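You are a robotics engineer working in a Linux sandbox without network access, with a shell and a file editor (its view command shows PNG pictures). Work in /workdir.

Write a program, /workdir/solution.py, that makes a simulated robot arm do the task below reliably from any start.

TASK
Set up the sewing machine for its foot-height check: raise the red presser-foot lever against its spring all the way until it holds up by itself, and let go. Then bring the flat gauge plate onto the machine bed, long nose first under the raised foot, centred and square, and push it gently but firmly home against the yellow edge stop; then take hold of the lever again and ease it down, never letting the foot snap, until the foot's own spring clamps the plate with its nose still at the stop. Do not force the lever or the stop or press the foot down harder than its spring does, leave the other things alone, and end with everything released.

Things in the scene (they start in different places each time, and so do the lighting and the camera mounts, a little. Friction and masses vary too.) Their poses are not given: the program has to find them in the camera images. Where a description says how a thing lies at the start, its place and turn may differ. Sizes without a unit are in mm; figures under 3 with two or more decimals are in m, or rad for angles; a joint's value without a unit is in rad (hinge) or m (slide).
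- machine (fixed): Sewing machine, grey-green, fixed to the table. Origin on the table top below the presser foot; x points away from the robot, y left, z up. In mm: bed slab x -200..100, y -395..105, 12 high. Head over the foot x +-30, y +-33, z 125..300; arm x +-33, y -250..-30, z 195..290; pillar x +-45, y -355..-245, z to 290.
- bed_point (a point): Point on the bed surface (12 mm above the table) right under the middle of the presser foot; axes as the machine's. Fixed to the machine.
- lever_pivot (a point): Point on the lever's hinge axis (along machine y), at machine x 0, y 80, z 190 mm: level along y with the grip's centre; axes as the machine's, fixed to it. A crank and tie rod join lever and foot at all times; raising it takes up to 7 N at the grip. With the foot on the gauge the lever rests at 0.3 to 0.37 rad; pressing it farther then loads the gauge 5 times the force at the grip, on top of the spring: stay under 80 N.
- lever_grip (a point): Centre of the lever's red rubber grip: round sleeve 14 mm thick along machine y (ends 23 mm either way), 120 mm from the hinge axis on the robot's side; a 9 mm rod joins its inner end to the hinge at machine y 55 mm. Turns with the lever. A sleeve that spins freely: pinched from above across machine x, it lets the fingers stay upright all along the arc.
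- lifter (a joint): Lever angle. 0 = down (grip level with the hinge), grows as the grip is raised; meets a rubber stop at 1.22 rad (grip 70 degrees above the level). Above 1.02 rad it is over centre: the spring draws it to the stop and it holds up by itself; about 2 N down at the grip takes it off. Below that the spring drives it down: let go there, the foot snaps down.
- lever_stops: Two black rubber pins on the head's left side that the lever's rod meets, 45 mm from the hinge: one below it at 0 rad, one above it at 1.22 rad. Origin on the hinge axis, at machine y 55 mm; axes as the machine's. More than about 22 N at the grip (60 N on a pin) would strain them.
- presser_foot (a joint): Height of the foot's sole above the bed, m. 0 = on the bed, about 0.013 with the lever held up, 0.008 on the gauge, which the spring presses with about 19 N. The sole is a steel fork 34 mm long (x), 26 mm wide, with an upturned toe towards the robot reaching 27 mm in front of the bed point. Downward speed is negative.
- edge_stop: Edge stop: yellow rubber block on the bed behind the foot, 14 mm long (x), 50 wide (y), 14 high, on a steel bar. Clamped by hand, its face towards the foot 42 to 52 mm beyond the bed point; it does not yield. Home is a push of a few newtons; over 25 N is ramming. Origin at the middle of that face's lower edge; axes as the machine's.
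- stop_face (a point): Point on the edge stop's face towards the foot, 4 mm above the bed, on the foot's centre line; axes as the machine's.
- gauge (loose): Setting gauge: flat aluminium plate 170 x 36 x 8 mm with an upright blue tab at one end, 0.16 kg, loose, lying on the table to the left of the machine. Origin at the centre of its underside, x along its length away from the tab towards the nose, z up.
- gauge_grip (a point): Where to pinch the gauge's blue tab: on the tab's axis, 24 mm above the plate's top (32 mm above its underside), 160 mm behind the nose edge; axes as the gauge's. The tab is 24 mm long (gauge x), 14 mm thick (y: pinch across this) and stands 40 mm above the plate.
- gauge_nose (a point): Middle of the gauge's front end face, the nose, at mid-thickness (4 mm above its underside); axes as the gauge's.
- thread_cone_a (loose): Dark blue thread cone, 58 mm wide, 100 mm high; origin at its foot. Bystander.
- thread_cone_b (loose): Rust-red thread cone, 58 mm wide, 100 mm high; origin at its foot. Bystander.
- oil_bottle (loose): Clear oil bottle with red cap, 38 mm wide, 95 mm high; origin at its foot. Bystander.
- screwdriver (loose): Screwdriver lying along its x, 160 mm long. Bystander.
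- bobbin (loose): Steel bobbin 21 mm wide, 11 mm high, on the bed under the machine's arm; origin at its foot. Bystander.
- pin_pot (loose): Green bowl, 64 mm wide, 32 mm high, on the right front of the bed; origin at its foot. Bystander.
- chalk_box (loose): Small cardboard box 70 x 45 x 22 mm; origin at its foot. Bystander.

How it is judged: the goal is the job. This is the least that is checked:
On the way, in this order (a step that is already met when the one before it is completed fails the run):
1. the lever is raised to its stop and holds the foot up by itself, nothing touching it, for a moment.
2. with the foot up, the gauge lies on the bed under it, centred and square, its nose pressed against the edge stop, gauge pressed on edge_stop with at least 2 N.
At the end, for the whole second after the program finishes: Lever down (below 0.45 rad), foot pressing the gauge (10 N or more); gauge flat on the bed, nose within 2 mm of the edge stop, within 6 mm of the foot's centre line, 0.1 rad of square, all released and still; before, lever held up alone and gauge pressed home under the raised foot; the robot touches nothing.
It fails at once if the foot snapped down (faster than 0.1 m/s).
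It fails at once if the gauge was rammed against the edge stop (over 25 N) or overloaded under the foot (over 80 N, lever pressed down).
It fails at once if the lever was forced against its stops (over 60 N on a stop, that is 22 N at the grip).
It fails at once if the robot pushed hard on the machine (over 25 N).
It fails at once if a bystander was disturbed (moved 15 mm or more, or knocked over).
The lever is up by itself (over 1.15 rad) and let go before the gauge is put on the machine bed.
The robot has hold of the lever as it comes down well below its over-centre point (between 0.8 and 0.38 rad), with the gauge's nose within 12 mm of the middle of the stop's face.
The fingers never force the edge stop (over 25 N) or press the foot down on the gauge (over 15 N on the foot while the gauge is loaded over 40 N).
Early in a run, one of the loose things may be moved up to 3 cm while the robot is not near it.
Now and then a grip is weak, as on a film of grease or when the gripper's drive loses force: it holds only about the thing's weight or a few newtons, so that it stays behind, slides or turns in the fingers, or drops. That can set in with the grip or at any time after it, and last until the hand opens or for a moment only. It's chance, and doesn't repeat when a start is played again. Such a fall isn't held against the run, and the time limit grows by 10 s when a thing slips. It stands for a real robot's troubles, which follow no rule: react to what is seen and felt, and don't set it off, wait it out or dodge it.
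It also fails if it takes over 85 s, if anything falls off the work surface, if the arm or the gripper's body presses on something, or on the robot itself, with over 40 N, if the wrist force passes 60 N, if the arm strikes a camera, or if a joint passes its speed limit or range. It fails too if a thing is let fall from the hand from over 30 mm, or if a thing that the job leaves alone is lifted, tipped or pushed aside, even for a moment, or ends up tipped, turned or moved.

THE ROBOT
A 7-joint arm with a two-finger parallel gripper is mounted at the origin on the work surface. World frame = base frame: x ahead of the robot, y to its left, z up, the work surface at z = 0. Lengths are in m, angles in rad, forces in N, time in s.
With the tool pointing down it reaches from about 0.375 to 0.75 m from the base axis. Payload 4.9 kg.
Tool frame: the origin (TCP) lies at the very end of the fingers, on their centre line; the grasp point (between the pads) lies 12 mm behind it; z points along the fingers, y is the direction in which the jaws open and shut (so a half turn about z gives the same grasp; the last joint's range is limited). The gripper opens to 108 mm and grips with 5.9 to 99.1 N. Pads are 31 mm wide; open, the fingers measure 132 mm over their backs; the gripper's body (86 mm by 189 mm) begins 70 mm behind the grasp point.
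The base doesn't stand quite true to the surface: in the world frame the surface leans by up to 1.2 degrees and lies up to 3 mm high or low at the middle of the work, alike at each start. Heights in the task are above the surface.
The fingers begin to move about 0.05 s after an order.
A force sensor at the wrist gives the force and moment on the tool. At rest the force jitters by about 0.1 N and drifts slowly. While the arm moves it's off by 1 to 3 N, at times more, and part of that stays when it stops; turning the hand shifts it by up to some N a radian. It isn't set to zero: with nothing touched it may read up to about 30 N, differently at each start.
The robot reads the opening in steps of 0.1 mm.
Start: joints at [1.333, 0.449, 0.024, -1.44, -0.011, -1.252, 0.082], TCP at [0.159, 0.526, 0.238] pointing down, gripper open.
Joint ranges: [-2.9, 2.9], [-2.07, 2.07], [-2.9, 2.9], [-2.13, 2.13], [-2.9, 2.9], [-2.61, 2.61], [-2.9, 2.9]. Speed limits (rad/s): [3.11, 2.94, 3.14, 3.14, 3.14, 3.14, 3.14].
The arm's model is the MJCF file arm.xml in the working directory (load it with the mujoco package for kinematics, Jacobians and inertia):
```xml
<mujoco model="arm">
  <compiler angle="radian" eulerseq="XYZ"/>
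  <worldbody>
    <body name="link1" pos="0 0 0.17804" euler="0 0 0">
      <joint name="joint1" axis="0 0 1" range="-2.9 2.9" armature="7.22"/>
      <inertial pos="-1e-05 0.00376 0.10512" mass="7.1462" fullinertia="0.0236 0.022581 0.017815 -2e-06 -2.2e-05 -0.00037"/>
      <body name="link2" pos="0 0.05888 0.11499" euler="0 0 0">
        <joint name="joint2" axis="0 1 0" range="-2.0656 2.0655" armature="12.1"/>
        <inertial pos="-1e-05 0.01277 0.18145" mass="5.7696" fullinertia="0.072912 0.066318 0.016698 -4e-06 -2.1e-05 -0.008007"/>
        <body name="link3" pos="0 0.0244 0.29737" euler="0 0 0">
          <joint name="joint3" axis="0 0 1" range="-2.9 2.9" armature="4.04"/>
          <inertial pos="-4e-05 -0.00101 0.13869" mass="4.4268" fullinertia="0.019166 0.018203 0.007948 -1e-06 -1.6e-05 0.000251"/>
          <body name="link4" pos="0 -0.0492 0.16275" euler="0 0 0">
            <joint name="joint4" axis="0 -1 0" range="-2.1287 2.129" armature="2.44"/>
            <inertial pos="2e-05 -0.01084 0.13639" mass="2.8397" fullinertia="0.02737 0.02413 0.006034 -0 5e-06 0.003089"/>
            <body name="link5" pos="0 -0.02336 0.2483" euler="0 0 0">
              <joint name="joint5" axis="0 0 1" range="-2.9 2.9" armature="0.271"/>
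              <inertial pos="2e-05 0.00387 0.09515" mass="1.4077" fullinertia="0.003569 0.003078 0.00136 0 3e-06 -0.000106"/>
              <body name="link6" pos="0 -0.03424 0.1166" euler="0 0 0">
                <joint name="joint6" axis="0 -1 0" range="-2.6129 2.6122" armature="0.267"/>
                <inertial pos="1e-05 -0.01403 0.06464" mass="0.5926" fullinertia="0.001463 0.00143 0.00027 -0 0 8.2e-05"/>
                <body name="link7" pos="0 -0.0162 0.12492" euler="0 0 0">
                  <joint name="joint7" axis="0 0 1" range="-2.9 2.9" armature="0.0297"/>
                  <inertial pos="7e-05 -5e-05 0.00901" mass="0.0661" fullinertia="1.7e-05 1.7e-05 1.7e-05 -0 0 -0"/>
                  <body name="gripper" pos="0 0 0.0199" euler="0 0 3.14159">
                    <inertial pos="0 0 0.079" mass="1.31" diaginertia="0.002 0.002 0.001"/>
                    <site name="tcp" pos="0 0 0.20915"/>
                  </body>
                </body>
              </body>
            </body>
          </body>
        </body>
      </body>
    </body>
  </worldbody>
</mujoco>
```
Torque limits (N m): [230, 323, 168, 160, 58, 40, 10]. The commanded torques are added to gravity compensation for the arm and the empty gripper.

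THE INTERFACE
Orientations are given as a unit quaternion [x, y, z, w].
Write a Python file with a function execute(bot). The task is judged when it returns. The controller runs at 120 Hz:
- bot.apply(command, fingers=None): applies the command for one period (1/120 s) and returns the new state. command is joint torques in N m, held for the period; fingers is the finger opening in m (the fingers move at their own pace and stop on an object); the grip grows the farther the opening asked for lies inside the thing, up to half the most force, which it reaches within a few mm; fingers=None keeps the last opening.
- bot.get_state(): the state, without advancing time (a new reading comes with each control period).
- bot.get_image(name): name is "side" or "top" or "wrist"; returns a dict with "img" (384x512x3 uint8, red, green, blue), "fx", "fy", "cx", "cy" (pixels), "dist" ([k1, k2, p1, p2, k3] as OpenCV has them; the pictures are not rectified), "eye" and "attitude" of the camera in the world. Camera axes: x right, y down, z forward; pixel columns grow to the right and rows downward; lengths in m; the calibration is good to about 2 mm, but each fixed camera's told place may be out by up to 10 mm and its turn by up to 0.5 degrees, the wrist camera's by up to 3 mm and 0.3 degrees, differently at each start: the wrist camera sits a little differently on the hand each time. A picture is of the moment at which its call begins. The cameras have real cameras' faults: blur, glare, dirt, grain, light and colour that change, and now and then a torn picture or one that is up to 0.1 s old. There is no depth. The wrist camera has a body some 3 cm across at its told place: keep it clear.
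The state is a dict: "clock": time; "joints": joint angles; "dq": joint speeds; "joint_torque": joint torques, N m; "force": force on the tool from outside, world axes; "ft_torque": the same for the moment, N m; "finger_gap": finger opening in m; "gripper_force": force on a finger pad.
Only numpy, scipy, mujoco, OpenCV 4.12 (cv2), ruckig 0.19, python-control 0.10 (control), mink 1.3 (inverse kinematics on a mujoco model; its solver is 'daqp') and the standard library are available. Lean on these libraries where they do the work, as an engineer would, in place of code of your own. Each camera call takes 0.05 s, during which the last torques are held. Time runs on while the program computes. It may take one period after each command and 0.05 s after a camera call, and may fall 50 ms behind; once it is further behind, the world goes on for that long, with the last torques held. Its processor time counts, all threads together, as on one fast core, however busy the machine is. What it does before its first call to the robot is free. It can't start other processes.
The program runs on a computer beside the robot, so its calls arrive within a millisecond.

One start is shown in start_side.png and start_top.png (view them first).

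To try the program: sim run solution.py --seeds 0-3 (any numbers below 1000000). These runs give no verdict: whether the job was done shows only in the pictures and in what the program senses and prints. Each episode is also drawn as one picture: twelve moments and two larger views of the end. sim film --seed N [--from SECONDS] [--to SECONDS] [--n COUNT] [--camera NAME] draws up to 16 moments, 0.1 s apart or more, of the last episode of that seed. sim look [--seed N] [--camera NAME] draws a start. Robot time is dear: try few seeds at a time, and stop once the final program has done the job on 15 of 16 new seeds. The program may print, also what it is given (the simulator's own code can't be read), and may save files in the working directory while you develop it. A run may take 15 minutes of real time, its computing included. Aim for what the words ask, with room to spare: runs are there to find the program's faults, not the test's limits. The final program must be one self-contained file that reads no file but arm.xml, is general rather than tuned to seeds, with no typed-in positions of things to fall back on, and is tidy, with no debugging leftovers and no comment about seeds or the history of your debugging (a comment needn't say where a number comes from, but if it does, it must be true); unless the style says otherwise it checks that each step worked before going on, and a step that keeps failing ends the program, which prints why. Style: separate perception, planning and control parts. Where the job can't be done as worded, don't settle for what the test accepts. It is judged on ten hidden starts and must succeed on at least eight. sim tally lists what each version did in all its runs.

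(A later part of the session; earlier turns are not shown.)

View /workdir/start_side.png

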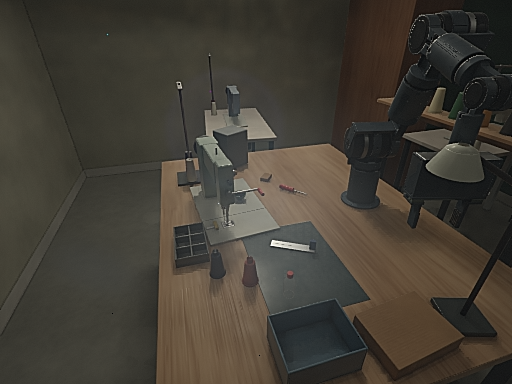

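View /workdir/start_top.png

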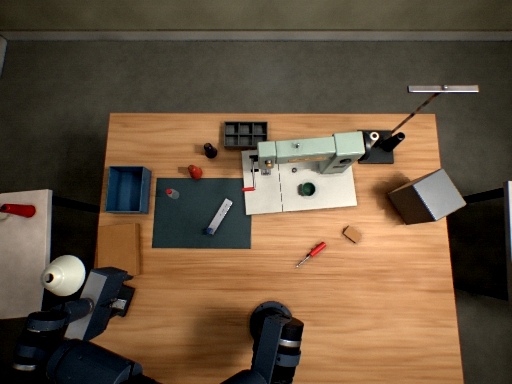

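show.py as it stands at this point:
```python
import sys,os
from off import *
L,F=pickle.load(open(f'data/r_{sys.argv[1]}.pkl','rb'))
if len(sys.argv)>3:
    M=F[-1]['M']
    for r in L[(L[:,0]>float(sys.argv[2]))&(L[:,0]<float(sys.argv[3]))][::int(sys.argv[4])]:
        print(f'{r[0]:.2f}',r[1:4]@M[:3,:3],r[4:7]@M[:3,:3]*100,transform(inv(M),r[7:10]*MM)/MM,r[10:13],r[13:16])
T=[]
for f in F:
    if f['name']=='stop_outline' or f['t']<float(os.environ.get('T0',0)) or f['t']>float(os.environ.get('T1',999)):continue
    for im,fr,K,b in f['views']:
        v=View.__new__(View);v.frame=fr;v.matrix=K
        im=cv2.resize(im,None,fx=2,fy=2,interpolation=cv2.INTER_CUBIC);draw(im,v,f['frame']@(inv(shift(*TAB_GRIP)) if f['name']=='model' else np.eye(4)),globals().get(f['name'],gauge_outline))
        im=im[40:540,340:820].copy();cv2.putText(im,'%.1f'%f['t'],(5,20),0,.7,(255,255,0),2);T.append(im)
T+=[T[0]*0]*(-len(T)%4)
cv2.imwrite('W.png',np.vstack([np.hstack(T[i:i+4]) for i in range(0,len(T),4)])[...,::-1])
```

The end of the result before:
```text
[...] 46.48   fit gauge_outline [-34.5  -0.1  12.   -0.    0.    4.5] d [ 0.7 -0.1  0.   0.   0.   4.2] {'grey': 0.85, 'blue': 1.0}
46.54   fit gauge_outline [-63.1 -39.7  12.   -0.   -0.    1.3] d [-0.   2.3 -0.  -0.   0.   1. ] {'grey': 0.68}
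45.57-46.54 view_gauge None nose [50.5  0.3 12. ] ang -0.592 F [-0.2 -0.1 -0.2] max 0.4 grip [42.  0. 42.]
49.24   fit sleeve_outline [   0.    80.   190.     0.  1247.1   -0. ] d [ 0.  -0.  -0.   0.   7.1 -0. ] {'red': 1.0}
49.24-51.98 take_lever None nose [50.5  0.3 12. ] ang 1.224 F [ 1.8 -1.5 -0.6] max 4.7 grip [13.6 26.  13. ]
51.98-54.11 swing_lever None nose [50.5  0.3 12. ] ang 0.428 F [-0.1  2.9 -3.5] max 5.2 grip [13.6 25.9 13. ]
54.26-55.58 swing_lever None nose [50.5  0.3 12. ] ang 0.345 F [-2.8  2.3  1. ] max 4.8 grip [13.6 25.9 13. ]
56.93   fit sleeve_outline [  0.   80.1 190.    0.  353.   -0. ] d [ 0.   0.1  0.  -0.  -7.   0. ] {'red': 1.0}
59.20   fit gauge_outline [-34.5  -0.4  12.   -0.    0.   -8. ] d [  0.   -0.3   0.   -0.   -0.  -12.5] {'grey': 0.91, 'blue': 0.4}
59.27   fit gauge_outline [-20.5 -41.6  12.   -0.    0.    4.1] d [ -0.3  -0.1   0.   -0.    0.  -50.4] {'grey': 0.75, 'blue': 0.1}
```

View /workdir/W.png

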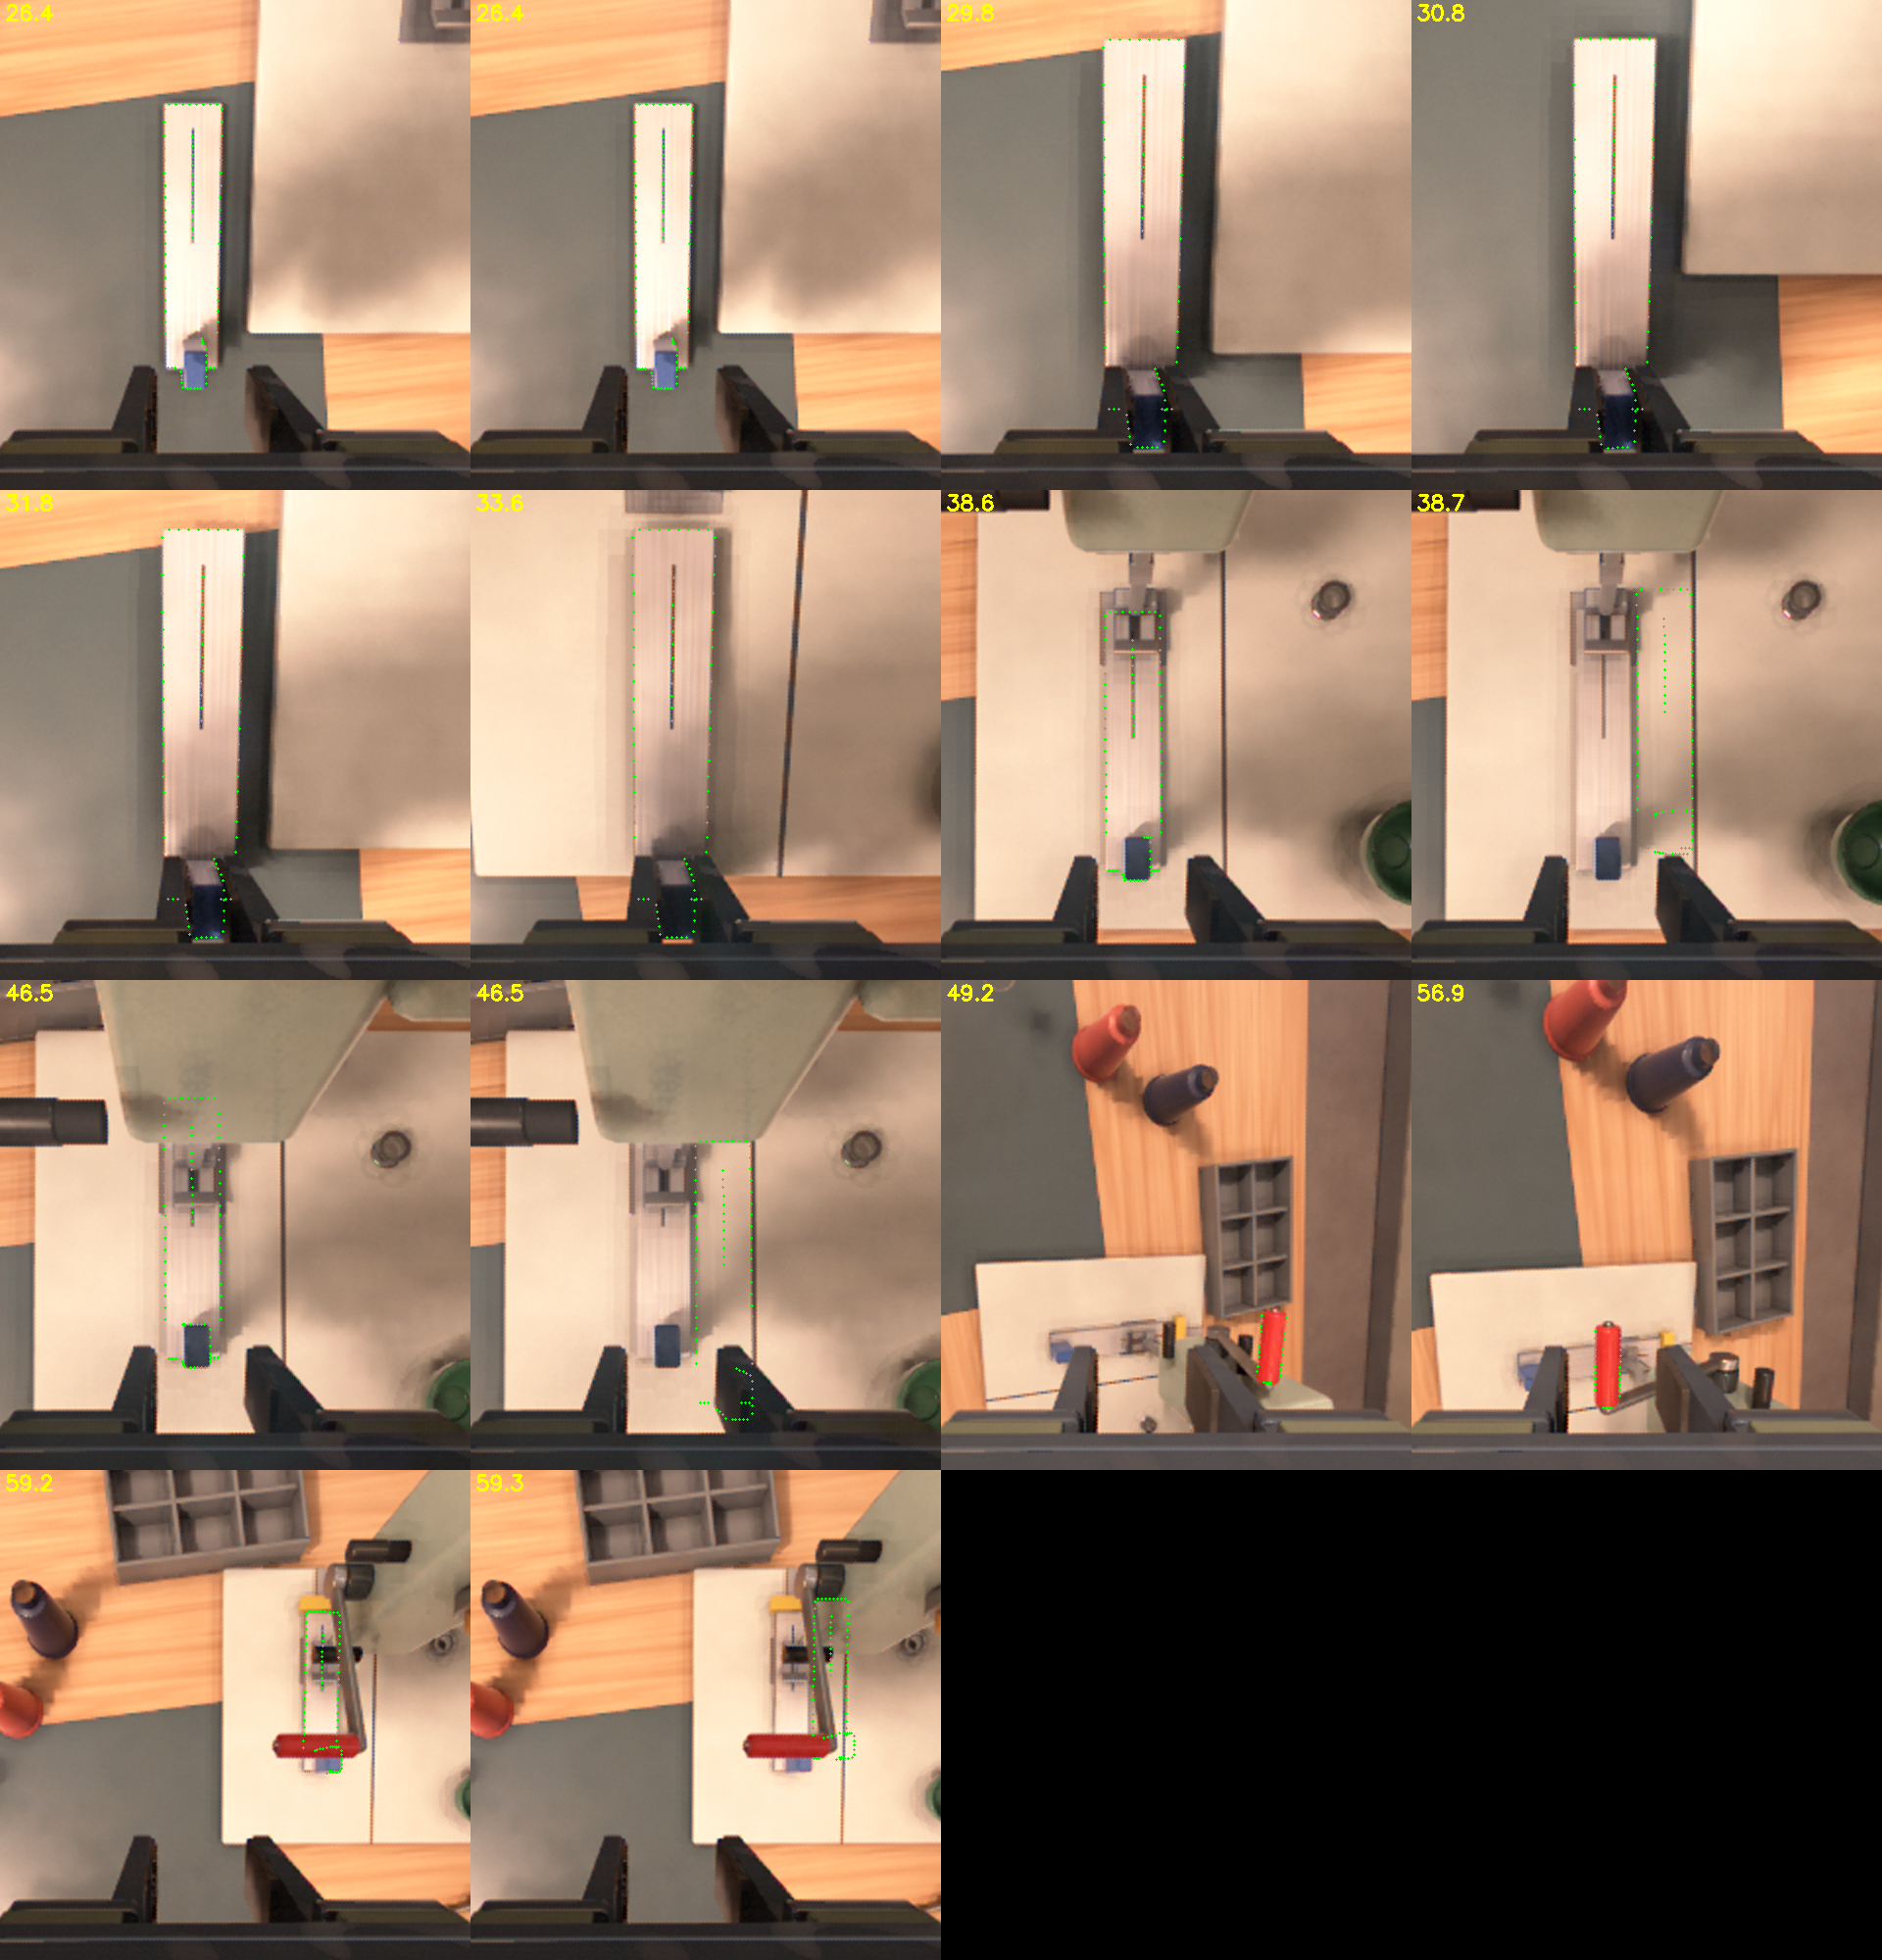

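```bash
cd /workdir; sed -n 11,17p data/r_34080.txt; python show.py 34080 40.6 44.9 7; echo; python show.py 34080 54.1 55.9 7; echo; T0=21 T1=25 python show.py 34080 22.6 24.8 10
```

View /workdir/pics/film_11_0.png

```text
21.88   fit model [-241.2  224.7   51.8    0.6   -7.9  115.2] d [ 0.  -0.1  0.  -0.  -8.3  1.4] {'grey': 1.0}
21.48-21.88 checked_grip  nose [-82.1 243.   -0. ] ang -0.510 F [ 0.1  0.1 -2.2] max 2.3 grip [13.8 49.5 11.9]
22.71   fit model [-255.7  222.7   52.2   -1.2   -5.7  116.2] d [ 0.  -0.   0.  -0.  -5.8  1.3] {'grey': 1.0}
22.31-22.71 checked_grip  nose [-82.1 243.   -0. ] ang -0.485 F [-0.1 -0.1  0.1] max 0.3 grip [13.8 49.5 11.9]
24.12   fit model [-211.9  142.8   52.    -0.4   50.     7.2] d [ 0.  -0.3 -0.  -0.  50.1  6.3] {'grey': 0.79}
23.72-24.12 checked_grip EXC nose [-82.1 243.   -0. ] ang -0.567 F [ 0.1 -0.4  0.9] max 1.2 grip [13.8 49.5 11.9]
24.12-24.44 set_down None nose [-51.8 143.2  19.5] ang -0.569 F [-0.4 -0.2  2.5] max 3.2 grip [13.8 49.5 11.9]
40.61 [-0.3  0.1  0.9] [ 1.5  1.6 -0.6] [-147.5   -0.1   32.4] [ 0. -0.  0.] [13.9 34.5 12.3]
40.67 [-0.   0.   0.1] [ 0.9  1.2 -0.2] [-147.5   -0.1   32.4] [0. 0. 0.] [13.8 49.6 11.9]
40.73 [-0.2  0.2  0.2] [6.8 2.9 1.2] [-147.5   -0.    32.4] [ 0. -0.  0.] [13.8 49.5 11.9]
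40.78 [-0.1  0.2  0.1] [6.6 0.7 1.3] [-147.5   -0.1   32.4] [0.1 0.  0. ] [13.8 49.5 11.9]
40.84 [-0.2  0.1 -0. ] [1.4 2.5 0.1] [-147.5   -0.    32.4] [ 0. -0. -0.] [13.8 49.6 11.9]
40.90 [-0.   0.2 -0.1] [2.9 1.2 0.7] [-147.5   -0.    32.4] [0. 0. 0.] [13.8 49.6 11.9]
40.96 [-0.2  0.1  0.2] [2.3 0.8 0. ] [-147.5   -0.    32.4] [0. 0. 0.] [13.8 49.6 11.9]
41.02 [-0.1  0.3  0.3] [ 7.2 -0.1  1.1] [-147.5   -0.1   32.4] [0. 0. 0.] [13.8 49.5 11.9]
41.08 [-1.  -0.3  1.6] [-0.   7.8 -1.1] [-147.4   -0.    32.4] [ 0.  0. -0.] [13.8 49.5 11.9]
41.13 [-1.1 -0.1  1.6] [-1.5  6.1 -2.2] [-146.8    0.3   32.4] [-0.1 -0.3 -0. ] [13.8 49.5 11.9]
41.19 [-0.7 -0.2  1.8] [-0.9  9.2 -0.5] [-145.4    0.6   32.4] [-0.3 -0.6 -0. ] [13.8 49.5 11.9]
41.25 [-0.5 -0.3  1.4] [-1.1  8.4  0.1] [-143.7    0.6   32.4] [-0.3 -0.5 -0. ] [13.8 49.5 11.9]
41.31 [-0.3 -0.1  0.9] [-0.9  9.4 -0.3] [-142.     0.5   32.4] [-0.3 -0.5 -0. ] [13.8 49.5 11.9]
41.37 [-0.7  0.1  1.5] [1.4 7.1 0.8] [-140.3    0.3   32.4] [-0.2 -0.3 -0. ] [13.8 49.5 11.9]
41.42 [-0.6  0.   1.9] [2.6 6.1 0.6] [-138.6    0.3   32.4] [-0.1 -0.3 -0. ] [13.8 49.6 11.9]
41.48 [-0.7  0.1  1.9] [1.8 6.2 0.5] [-136.9    0.2   32.5] [-0.1 -0.2 -0. ] [13.8 49.5 11.9]
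41.54 [-0.9 -0.2  1.8] [2.9 7.  0.5] [-135.1    0.1   32.5] [-0.1 -0.1 -0. ] [13.8 49.5 11.9]
41.60 [-0.8 -0.3  1.9] [ 2.1  6.  -0.1] [-133.4    0.1   32.5] [-0.1 -0.1 -0. ] [13.8 49.5 11.9]
41.66 [-0.9 -0.3  1.4] [2.  6.3 0.4] [-131.7    0.1   32.4] [-0.  -0.1  0. ] [13.8 49.5 11.9]
41.72 [-0.7 -0.2  1.8] [3.4 5.4 0.8] [-129.9    0.    32.4] [-0.  -0.1  0. ] [13.8 49.5 11.9]
41.77 [-0.9  0.   1.5] [ 2.3  6.  -0.1] [-128.2    0.    32.5] [-0.  -0.1  0. ] [13.8 49.6 11.9]
41.83 [-1.2 -0.4  1.9] [3.5 4.4 0.5] [-126.5    0.1   32.5] [ 0.  -0.1  0. ] [13.8 49.6 11.9]
41.89 [-1.1 -0.2  2.7] [4.6 2.9 0.8] [-124.7    0.    32.5] [-0. -0.  0.] [13.8 49.6 11.9]
41.95 [-0.7 -0.5  2.5] [ 2.5  3.  -0.2] [-122.9    0.    32.5] [-0. -0.  0.] [13.8 49.6 11.9]
42.01 [-0.8 -0.2  3.2] [4.6 2.1 0.9] [-121.2    0.    32.5] [ 0. -0.  0.] [13.8 49.6 11.9]
42.07 [-0.4 -0.   1.9] [3.2 3.7 0.6] [-119.4   -0.    32.5] [-0. -0.  0.] [13.8 49.6 11.9]
42.12 [-0.6 -0.4  1.4] [ 2.2  4.4 -0. ] [-117.7    0.    32.5] [-0. -0.  0.] [13.8 49.5 11.9]
42.18 [-0.3 -0.3  1.5] [2.9 4.6 0.3] [-115.9    0.1   32.5] [-0.  -0.1  0. ] [13.8 49.6 11.9]
42.24 [0.  0.  1.8] [2.6 2.  0.2] [-114.3    0.    32.5] [-0. -0.  0.] [13.8 49.5 11.9]
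42.30 [-0.3 -0.4  1.5] [2.4 3.1 0.6] [-113.3    0.    32.5] [-0. -0.  0.] [13.8 49.5 11.9]
42.36 [-0.2 -0.5  1. ] [ 1.4  4.4 -0.6] [-112.8    0.1   32.5] [-0.1 -0.1  0. ] [13.8 49.5 11.9]
42.42 [-0.3 -0.4  0.8] [ 1.   0.6 -1.5] [-112.8    0.1   32.5] [-0.  -0.1 -0. ] [13.8 49.6 11.9]
42.48 [-1.  -0.3  2. ] [3.7 8.6 0.9] [-112.7    0.1   32.5] [-0.  -0.1 -0. ] [13.8 49.6 11.9]
42.53 [-1.  -0.5  2. ] [ 0.7  9.3 -0.4] [-112.4    0.1   32.5] [-0.1 -0.1 -0.1] [13.8 49.5 11.9]
42.59 [-0.8 -0.5  1.4] [1.7 9.4 0.1] [-112.     0.1   32.5] [-0.1 -0.  -0. ] [13.8 49.5 11.9]
42.65 [-0.5 -0.4  1.1] [2.8 9.2 1. ] [-111.7    0.    32.5] [-0.1 -0.  -0. ] [13.8 49.5 11.9]
42.71 [-0.4 -0.2  0.8] [2.4 8.3 0.4] [-111.3    0.    32.5] [-0.1 -0.  -0. ] [13.8 49.5 11.9]
42.77 [-0.7 -0.2  1.7] [3.  6.4 0.3] [-111.     0.1   32.5] [-0.1 -0.1 -0. ] [13.8 49.6 11.9]
42.83 [-0.5  0.1  1.6] [3.6 6.8 0.7] [-110.7    0.1   32.5] [-0.1 -0.1 -0. ] [13.8 49.6 11.9]
42.88 [-0.7  0.1  2.1] [4.2 5.5 1.3] [-110.3    0.    32.5] [-0.1 -0.  -0. ] [13.8 49.5 11.9]
42.94 [-1.  -0.1  2.1] [3.1 5.3 0.5] [-110.     0.    32.5] [-0. -0. -0.] [13.8 49.6 11.9]
43.00 [-0.8  0.   2.4] [4.1 5.1 0.9] [-109.7   -0.    32.5] [-0.  0. -0.] [13.8 49.5 11.9]
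43.06 [-0.8  0.   1.9] [2.8 6.2 0.3] [-109.3    0.    32.5] [-0. -0. -0.] [13.8 49.6 11.9]
43.12 [-0.9 -0.1  1.9] [4.1 6.3 0.2] [-109.    -0.    32.5] [ 0.  0. -0.] [13.8 49.5 11.9]
43.17 [-0.6 -0.   1.5] [ 2.9  5.4 -0. ] [-108.6    0.    32.5] [-0. -0. -0.] [13.8 49.5 11.9]
43.23 [-0.9 -0.2  2.3] [3.  5.6 0.2] [-108.3    0.    32.5] [-0. -0. -0.] [13.8 49.6 11.9]
43.29 [-1.  -0.2  3.1] [5.3 4.4 1.5] [-107.9    0.    32.5] [-0. -0. -0.] [13.8 49.6 11.9]
43.35 [-1.3  0.1  3.9] [5.5 1.8 0.9] [-107.6   -0.    32.5] [-0.  0. -0.] [13.8 49.6 11.9]
43.41 [-1.3  0.1  3.5] [5.6 2.3 0.9] [-107.2   -0.    32.5] [0. 0. 0.] [13.8 49.6 11.9]
43.47 [-1.6  0.1  4.1] [6.5 8.4 1.1] [-106.9   -0.    32.5] [0. 0. 0.] [13.8 49.5 11.9]
43.52 [-3.4 -0.2  4.2] [ 1.1 35.8 -0.9] [-106.9   -0.    32.5] [ 0.4 -0.   0.1] [13.8 49.5 11.9]
43.58 [-5.  -0.1  5. ] [ 1.7 55.5 -1.5] [-106.9   -0.    32.5] [ 0.7 -0.1  0.1] [13.8 49.5 11.9]
43.64 [-6.7 -0.   5.9] [ 2.1 78.2 -1.4] [-106.9    0.    32.5] [ 1.  -0.1  0.2] [13.8 49.5 11.9]
43.70 [-5.   0.1  5.3] [ 3.9 40.9 -2. ] [-106.9   -0.    32.5] [ 1.1 -0.1  0.2] [13.8 49.5 11.9]
43.76 [-5.3  0.2  5.4] [ 6.3 46.2 -1.1] [-106.9   -0.    32.5] [ 1.1 -0.1  0.2] [13.8 49.5 11.9]
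43.82 [-5.7  0.5  5.7] [11.3 55.   0.2] [-106.9    0.    32.5] [ 1.1 -0.2  0.2] [13.8 49.5 11.9]
43.88 [-6.2  0.6  6. ] [15.6 62.3  1.7] [-106.9   -0.    32.5] [ 1.1 -0.1  0.2] [13.8 49.5 11.9]
43.93 [-7.2  0.6  6.4] [15.2 82.7  1.2] [-106.9   -0.    32.5] [ 1.1 -0.1  0.2] [13.8 49.5 11.9]
43.99 [-7.7  0.5  7.1] [14.3 89.1  1.1] [-106.9    0.    32.5] [ 1.1 -0.1  0.2] [13.8 49.5 11.9]
44.05 [-8.5  0.3  7.1] [  9.9 104.8  -0.1] [-106.9    0.    32.5] [ 1.1 -0.1  0.2] [13.8 49.5 11.9]
44.11 [-9.2  0.5  7.4] [ 13.2 118.7   0.3] [-106.9    0.    32.5] [ 1.1 -0.1  0.2] [13.8 49.5 11.9]
44.17 [-9.7  0.7  7.6] [ 18.3 128.3   2.5] [-106.9   -0.    32.5] [ 1.  -0.1  0.2] [13.8 49.5 11.9]
44.23 [-10.4   0.7   7.7] [ 19.2 143.6   2. ] [-106.9   -0.    32.5] [ 0.8 -0.1  0.2] [13.8 49.5 11.9]
44.28 [-10.7   0.9   8.3] [ 22.9 148.5   2. ] [-106.9    0.    32.5] [ 0.6 -0.1  0.2] [13.8 49.5 11.9]
44.34 [-11.4   0.7  10.4] [ 21.8 150.6   3.9] [-106.9   -0.    32.5] [ 0.5 -0.1  0.2] [13.8 49.6 11.9]
44.40 [-10.3   0.8   8.3] [ 24.9 145.8   5.2] [-106.9   -0.    32.5] [ 0.3 -0.   0.2] [13.8 49.6 11.9]
44.46 [-9.5  0.9  5.4] [ 22.2 150.1   5.7] [-106.9   -0.    32.5] [ 0.2 -0.   0.2] [13.8 49.6 11.9]
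44.52 [-8.8  0.7  3.9] [ 20.8 149.8   5.2] [-106.9   -0.    32.5] [ 0.1 -0.   0.2] [13.8 49.6 11.9]
44.58 [-8.8  0.7  3.4] [ 20.4 150.7   6.1] [-106.9   -0.    32.5] [0.1 0.  0.2] [13.8 49.6 42. ]
44.63 [-2.7 -0.1  0.1] [ 6.9 50.3  2.5] [-106.5   -0.1   32.6] [-0.3  0.2  0.1] [14.8  0.  42. ]
44.69 [ 0.4 -0.4  0. ] [-1.9 -3.2 -0.2] [-104.8   -0.8   33.1] [-1.8  1.  -0.4] [20.  0. 42.]
44.75 [-0.4  0.  -0.2] [0.5 2.2 0.7] [-104.6   -0.9   33.2] [-2.1  1.1 -0.5] [27.1  0.  42. ]
44.81 [-0.3 -0.  -0.1] [0.5 1.7 0.5] [-104.6   -0.8   33.2] [-2.1  1.1 -0.5] [34.5  0.  42. ]
44.87 [-0.3 -0.  -0.1] [-0.5  1.2  0.3] [-104.8   -0.7   33.2] [-1.9  0.9 -0.5] [39.7  0.  42. ]

54.11 [-0.1  2.9 -3.5] [55.7 33.5 19.5] [-103.6   86.   225.5] [ 0.1 -0.  -0. ] [13.6 25.9 13. ]
54.17 [-0.1  2.8 -3.5] [53.3 31.9 18.4] [-103.6   86.   225.6] [ 0.1 -0.1 -0. ] [13.6 25.9 13. ]
54.23 [-0.1  2.7 -3.5] [51.7 31.1 18.2] [-103.6   86.   225.6] [ 0.1 -0.1 -0. ] [13.6 25.9 13. ]
54.28 [ 0.1  2.4 -3.5] [47.2 29.5 16.6] [-103.6   86.   225.6] [ 0.1 -0.1 -0. ] [13.6 25.9 13. ]
54.34 [-0.5  2.8 -3.2] [52.3 38.1 17.8] [-103.7   86.   225.5] [ 0.1 -0.1 -0.1] [13.6 25.9 13. ]
54.40 [-0.9  3.4 -2.8] [63.4 45.5 22.4] [-103.8   86.   225.2] [ 0.1  0.  -0.1] [13.6 25.9 13. ]
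54.46 [-1.   3.4 -3.1] [59.5 47.9 20.3] [-104.    86.   224.7] [0.2 0.  0. ] [13.6 25.9 13. ]
54.52 [-1.1  3.1 -3.2] [55.2 47.8 17.5] [-104.3   86.   224.1] [0.2 0.1 0.1] [13.6 25.9 13. ]
54.58 [-1.2  2.9 -3.1] [55.6 49.9 17.6] [-104.4   86.   223.7] [0.2 0.1 0.1] [13.6 25.9 13. ]
54.63 [-1.2  2.6 -3. ] [52.6 51.2 17.2] [-104.6   86.   223.3] [0.2 0.1 0.1] [13.6 25.9 13. ]
54.69 [-1.4  2.7 -3. ] [51.1 52.1 16.2] [-104.8   86.   222.9] [0.2 0.1 0.1] [13.6 25.9 13. ]
54.75 [-1.5  2.6 -3.1] [47.7 51.5 14.9] [-104.9   86.   222.5] [0.2 0.1 0.1] [13.6 25.9 13. ]
54.81 [-1.5  2.4 -3. ] [45.6 55.1 13.4] [-105.1   86.1  222. ] [0.2 0.1 0.1] [13.6 25.9 13. ]
54.87 [-1.6  2.2 -3.1] [43.7 53.4 12.6] [-105.3   86.   221.6] [0.1 0.1 0.1] [13.6 25.9 13. ]
54.92 [-1.8  2.3 -3.1] [43.9 58.  12.6] [-105.5   86.   221.2] [0.1 0.1 0. ] [13.6 25.9 13. ]
54.98 [-1.9  2.2 -3.1] [39.4 56.9 10.8] [-105.6   86.1  220.8] [0.1 0.1 0.1] [13.6 25.9 13. ]
55.04 [-2.   2.1 -3.1] [39.1 56.4 10.5] [-105.8   86.1  220.4] [0.1 0.1 0. ] [13.6 25.9 13. ]
55.10 [-1.9  2.  -3.2] [39.  57.4 10.7] [-106.    86.1  219.9] [0.1 0.1 0. ] [13.6 25.9 13. ]
55.16 [-1.9  1.8 -3.1] [37.9 60.2 10.5] [-106.1   86.1  219.5] [0.1 0.1 0. ] [13.6 25.9 13. ]
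55.22 [-1.9  2.1 -2.7] [38.5 59.1 10.8] [-106.3   86.1  219.1] [0.1 0.1 0. ] [13.6 25.9 13. ]
55.27 [-2.3  2.1 -2. ] [35.9 60.3  9.6] [-106.4   86.2  218.7] [ 0.1  0.1 -0. ] [13.6 25.9 13. ]
55.33 [-2.2  2.  -1.4] [36.  57.5  9.9] [-106.6   86.2  218.3] [ 0.  0. -0.] [13.6 25.9 13. ]
55.39 [-2.5  2.4 -0.7] [39.2 59.7 10.7] [-106.7   86.2  217.9] [-0.   0.  -0.1] [13.6 25.9 13. ]
55.45 [-2.6  2.3 -0.2] [35.2 57.9  9.7] [-106.8   86.3  217.5] [-0.1  0.  -0.1] [13.6 25.9 13. ]
55.51 [-2.7  2.1  0.5] [34.3 54.6 10. ] [-107.    86.3  217.1] [-0.1  0.  -0.2] [13.6 25.9 13. ]
55.57 [-2.7  2.1  0.7] [34.6 53.1  9.8] [-107.1   86.3  216.7] [-0.2  0.  -0.2] [13.6 25.9 13. ]
55.62 [-3.4  2.2  1.4] [34.9 62.5  9.8] [-107.1   86.3  216.6] [-0.2  0.  -0.2] [13.6 25.9 42. ]
55.68 [ 0.2 -0.3  0.2] [-2.2 -0.6 -1. ] [-106.9   86.4  216.7] [-0.5  0.  -0.3] [16.5  0.  42. ]
55.74 [0.3 0.2 0.1] [ 1.1 -1.1  0.5] [-106.7   86.3  216.8] [-0.7  0.1 -0.4] [22.8  0.  42. ]
55.80 [0.1 0.  0.1] [-0.3 -0.3  0.3] [-106.7   86.3  216.8] [-0.7  0.1 -0.4] [30.  0. 42.]
55.86 [ 0.2 -0.   0.2] [-0.1 -0.5  0.1] [-106.7   86.3  216.8] [-0.7  0.1 -0.4] [37.4  0.  42. ]

22.65 [-0.2 -0.1  0.2] [0.5 0.9 0. ] [-255.2  223.    40.1] [ 0.   0.2 -0.1] [13.8 49.5 11.9]
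22.73 [-0. -0. -0.] [-0.5  0.3  0. ] [-255.1  223.1   40.1] [ 0.   0.2 -0.1] [13.8 49.5 11.9]
22.82 [-0.4  1.1 -0.1] [10.   5.2  0.8] [-254.6  222.1   40.1] [ 0.  0. -0.] [13.8 49.6 11.9]
22.90 [-0.3  1.6  0.2] [10.9  6.   1.5] [-251.9  217.4   40.1] [-0.  -0.1 -0. ] [13.8 49.6 11.9]
22.98 [-1.4 -0.  -0.4] [2.1 1.7 0.4] [-247.2  208.9   40. ] [-0.1 -0.1 -0. ] [13.8 49.6 11.9]
23.07 [-0.8 -0.6  1.1] [-0.1  0.3  0.2] [-242.   199.3   40. ] [-0.1 -0.  -0. ] [13.8 49.6 11.9]
23.15 [-0.1  0.2  0.4] [-0.1  0.1  0.5] [-236.8  189.8   40. ] [-0. -0.  0.] [13.8 49.6 11.9]
23.23 [-0.4  0.   0.4] [ 0.6  0.3 -0. ] [-231.6  180.3   40. ] [-0. -0. -0.] [13.8 49.5 11.9]
23.32 [-0.1 -0.2  0.3] [0.6 0.2 0.4] [-226.5  170.8   40. ] [ 0.  0. -0.] [13.8 49.6 11.9]
23.40 [-0.  -0.3  0.3] [0.5 1.2 0.9] [-221.3  161.2   40. ] [0. 0. 0.] [13.8 49.5 11.9]
23.48 [ 0.3 -1.1  0.1] [-4.3 -4.6 -0.8] [-216.3  152.    40. ] [ 0.   0.1 -0. ] [13.8 49.5 11.9]
23.57 [ 0.7 -0.8  0.8] [ -1.8 -14.1   2.8] [-212.5  145.4   40.1] [-0.1  0.1 -0. ] [13.8 49.5 11.9]
23.65 [ 0.2 -1.   0.8] [ -3.1 -15.7   2.5] [-211.2  143.2   40.1] [-0.1 -0.  -0. ] [13.8 49.6 11.9]
23.73 [-0.1 -0.5  1. ] [  3.6 -13.8   2.2] [-211.1  143.1   40.1] [-0.1 -0.1 -0. ] [13.8 49.6 11.9]
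23.82 [-0.1 -0.5  1. ] [  3.6 -14.3   2.1] [-211.2  143.1   40.1] [-0.1 -0.1 -0. ] [13.8 49.6 11.9]
24.00 [-0.3 -0.5  1. ] [  4.1 -11.4   3.1] [-211.2  143.    40.1] [-0.1  0.  -0.1] [13.8 49.5 11.9]
24.13 [ 0.1 -0.5  0.8] [  3.  -16.9   2.4] [-211.2  143.    40.1] [-0.1  0.  -0. ] [13.8 49.6 11.9]
24.22 [ 0.2 -0.5  1. ] [  1.5 -19.4   1.3] [-211.2  143.    40.1] [-0.1 -0.  -0.1] [13.8 49.6 11.9]
24.30 [-0.3 -0.2  0.9] [-6.1  1.2 -4.8] [-211.2  143.3   39.8] [-0.1 -0.3 -0.1] [13.8 49.6 11.9]
24.38 [-0.4  0.   3.2] [ -1.  -22.1  -2. ] [-211.1  143.4   39.4] [-0.3 -0.4 -0.2] [13.8 49.6 11.9]
24.47 [-0.5 -0.2  2.5] [ -1.4 -22.7  -0.2] [-211.1  143.4   39.4] [-0.2 -0.4 -0.1] [13.8 49.5 42. ]
24.55 [-0.  -0.2  1.2] [-2.3  6.  -1.2] [-211.1  143.4   39.4] [-0.2 -0.4 -0.1] [17.4  0.  42. ]
24.63 [-0.  -0.1  1.1] [-2.7  5.7 -1.2] [-211.1  143.4   39.3] [-0.2 -0.3 -0.1] [27.1  0.  42. ]
24.72 [-0.3 -0.1  1.1] [-2.2  6.7 -1.5] [-211.1  143.4   39.3] [-0.2 -0.3 -0. ] [37.6  0.  42. ]
```

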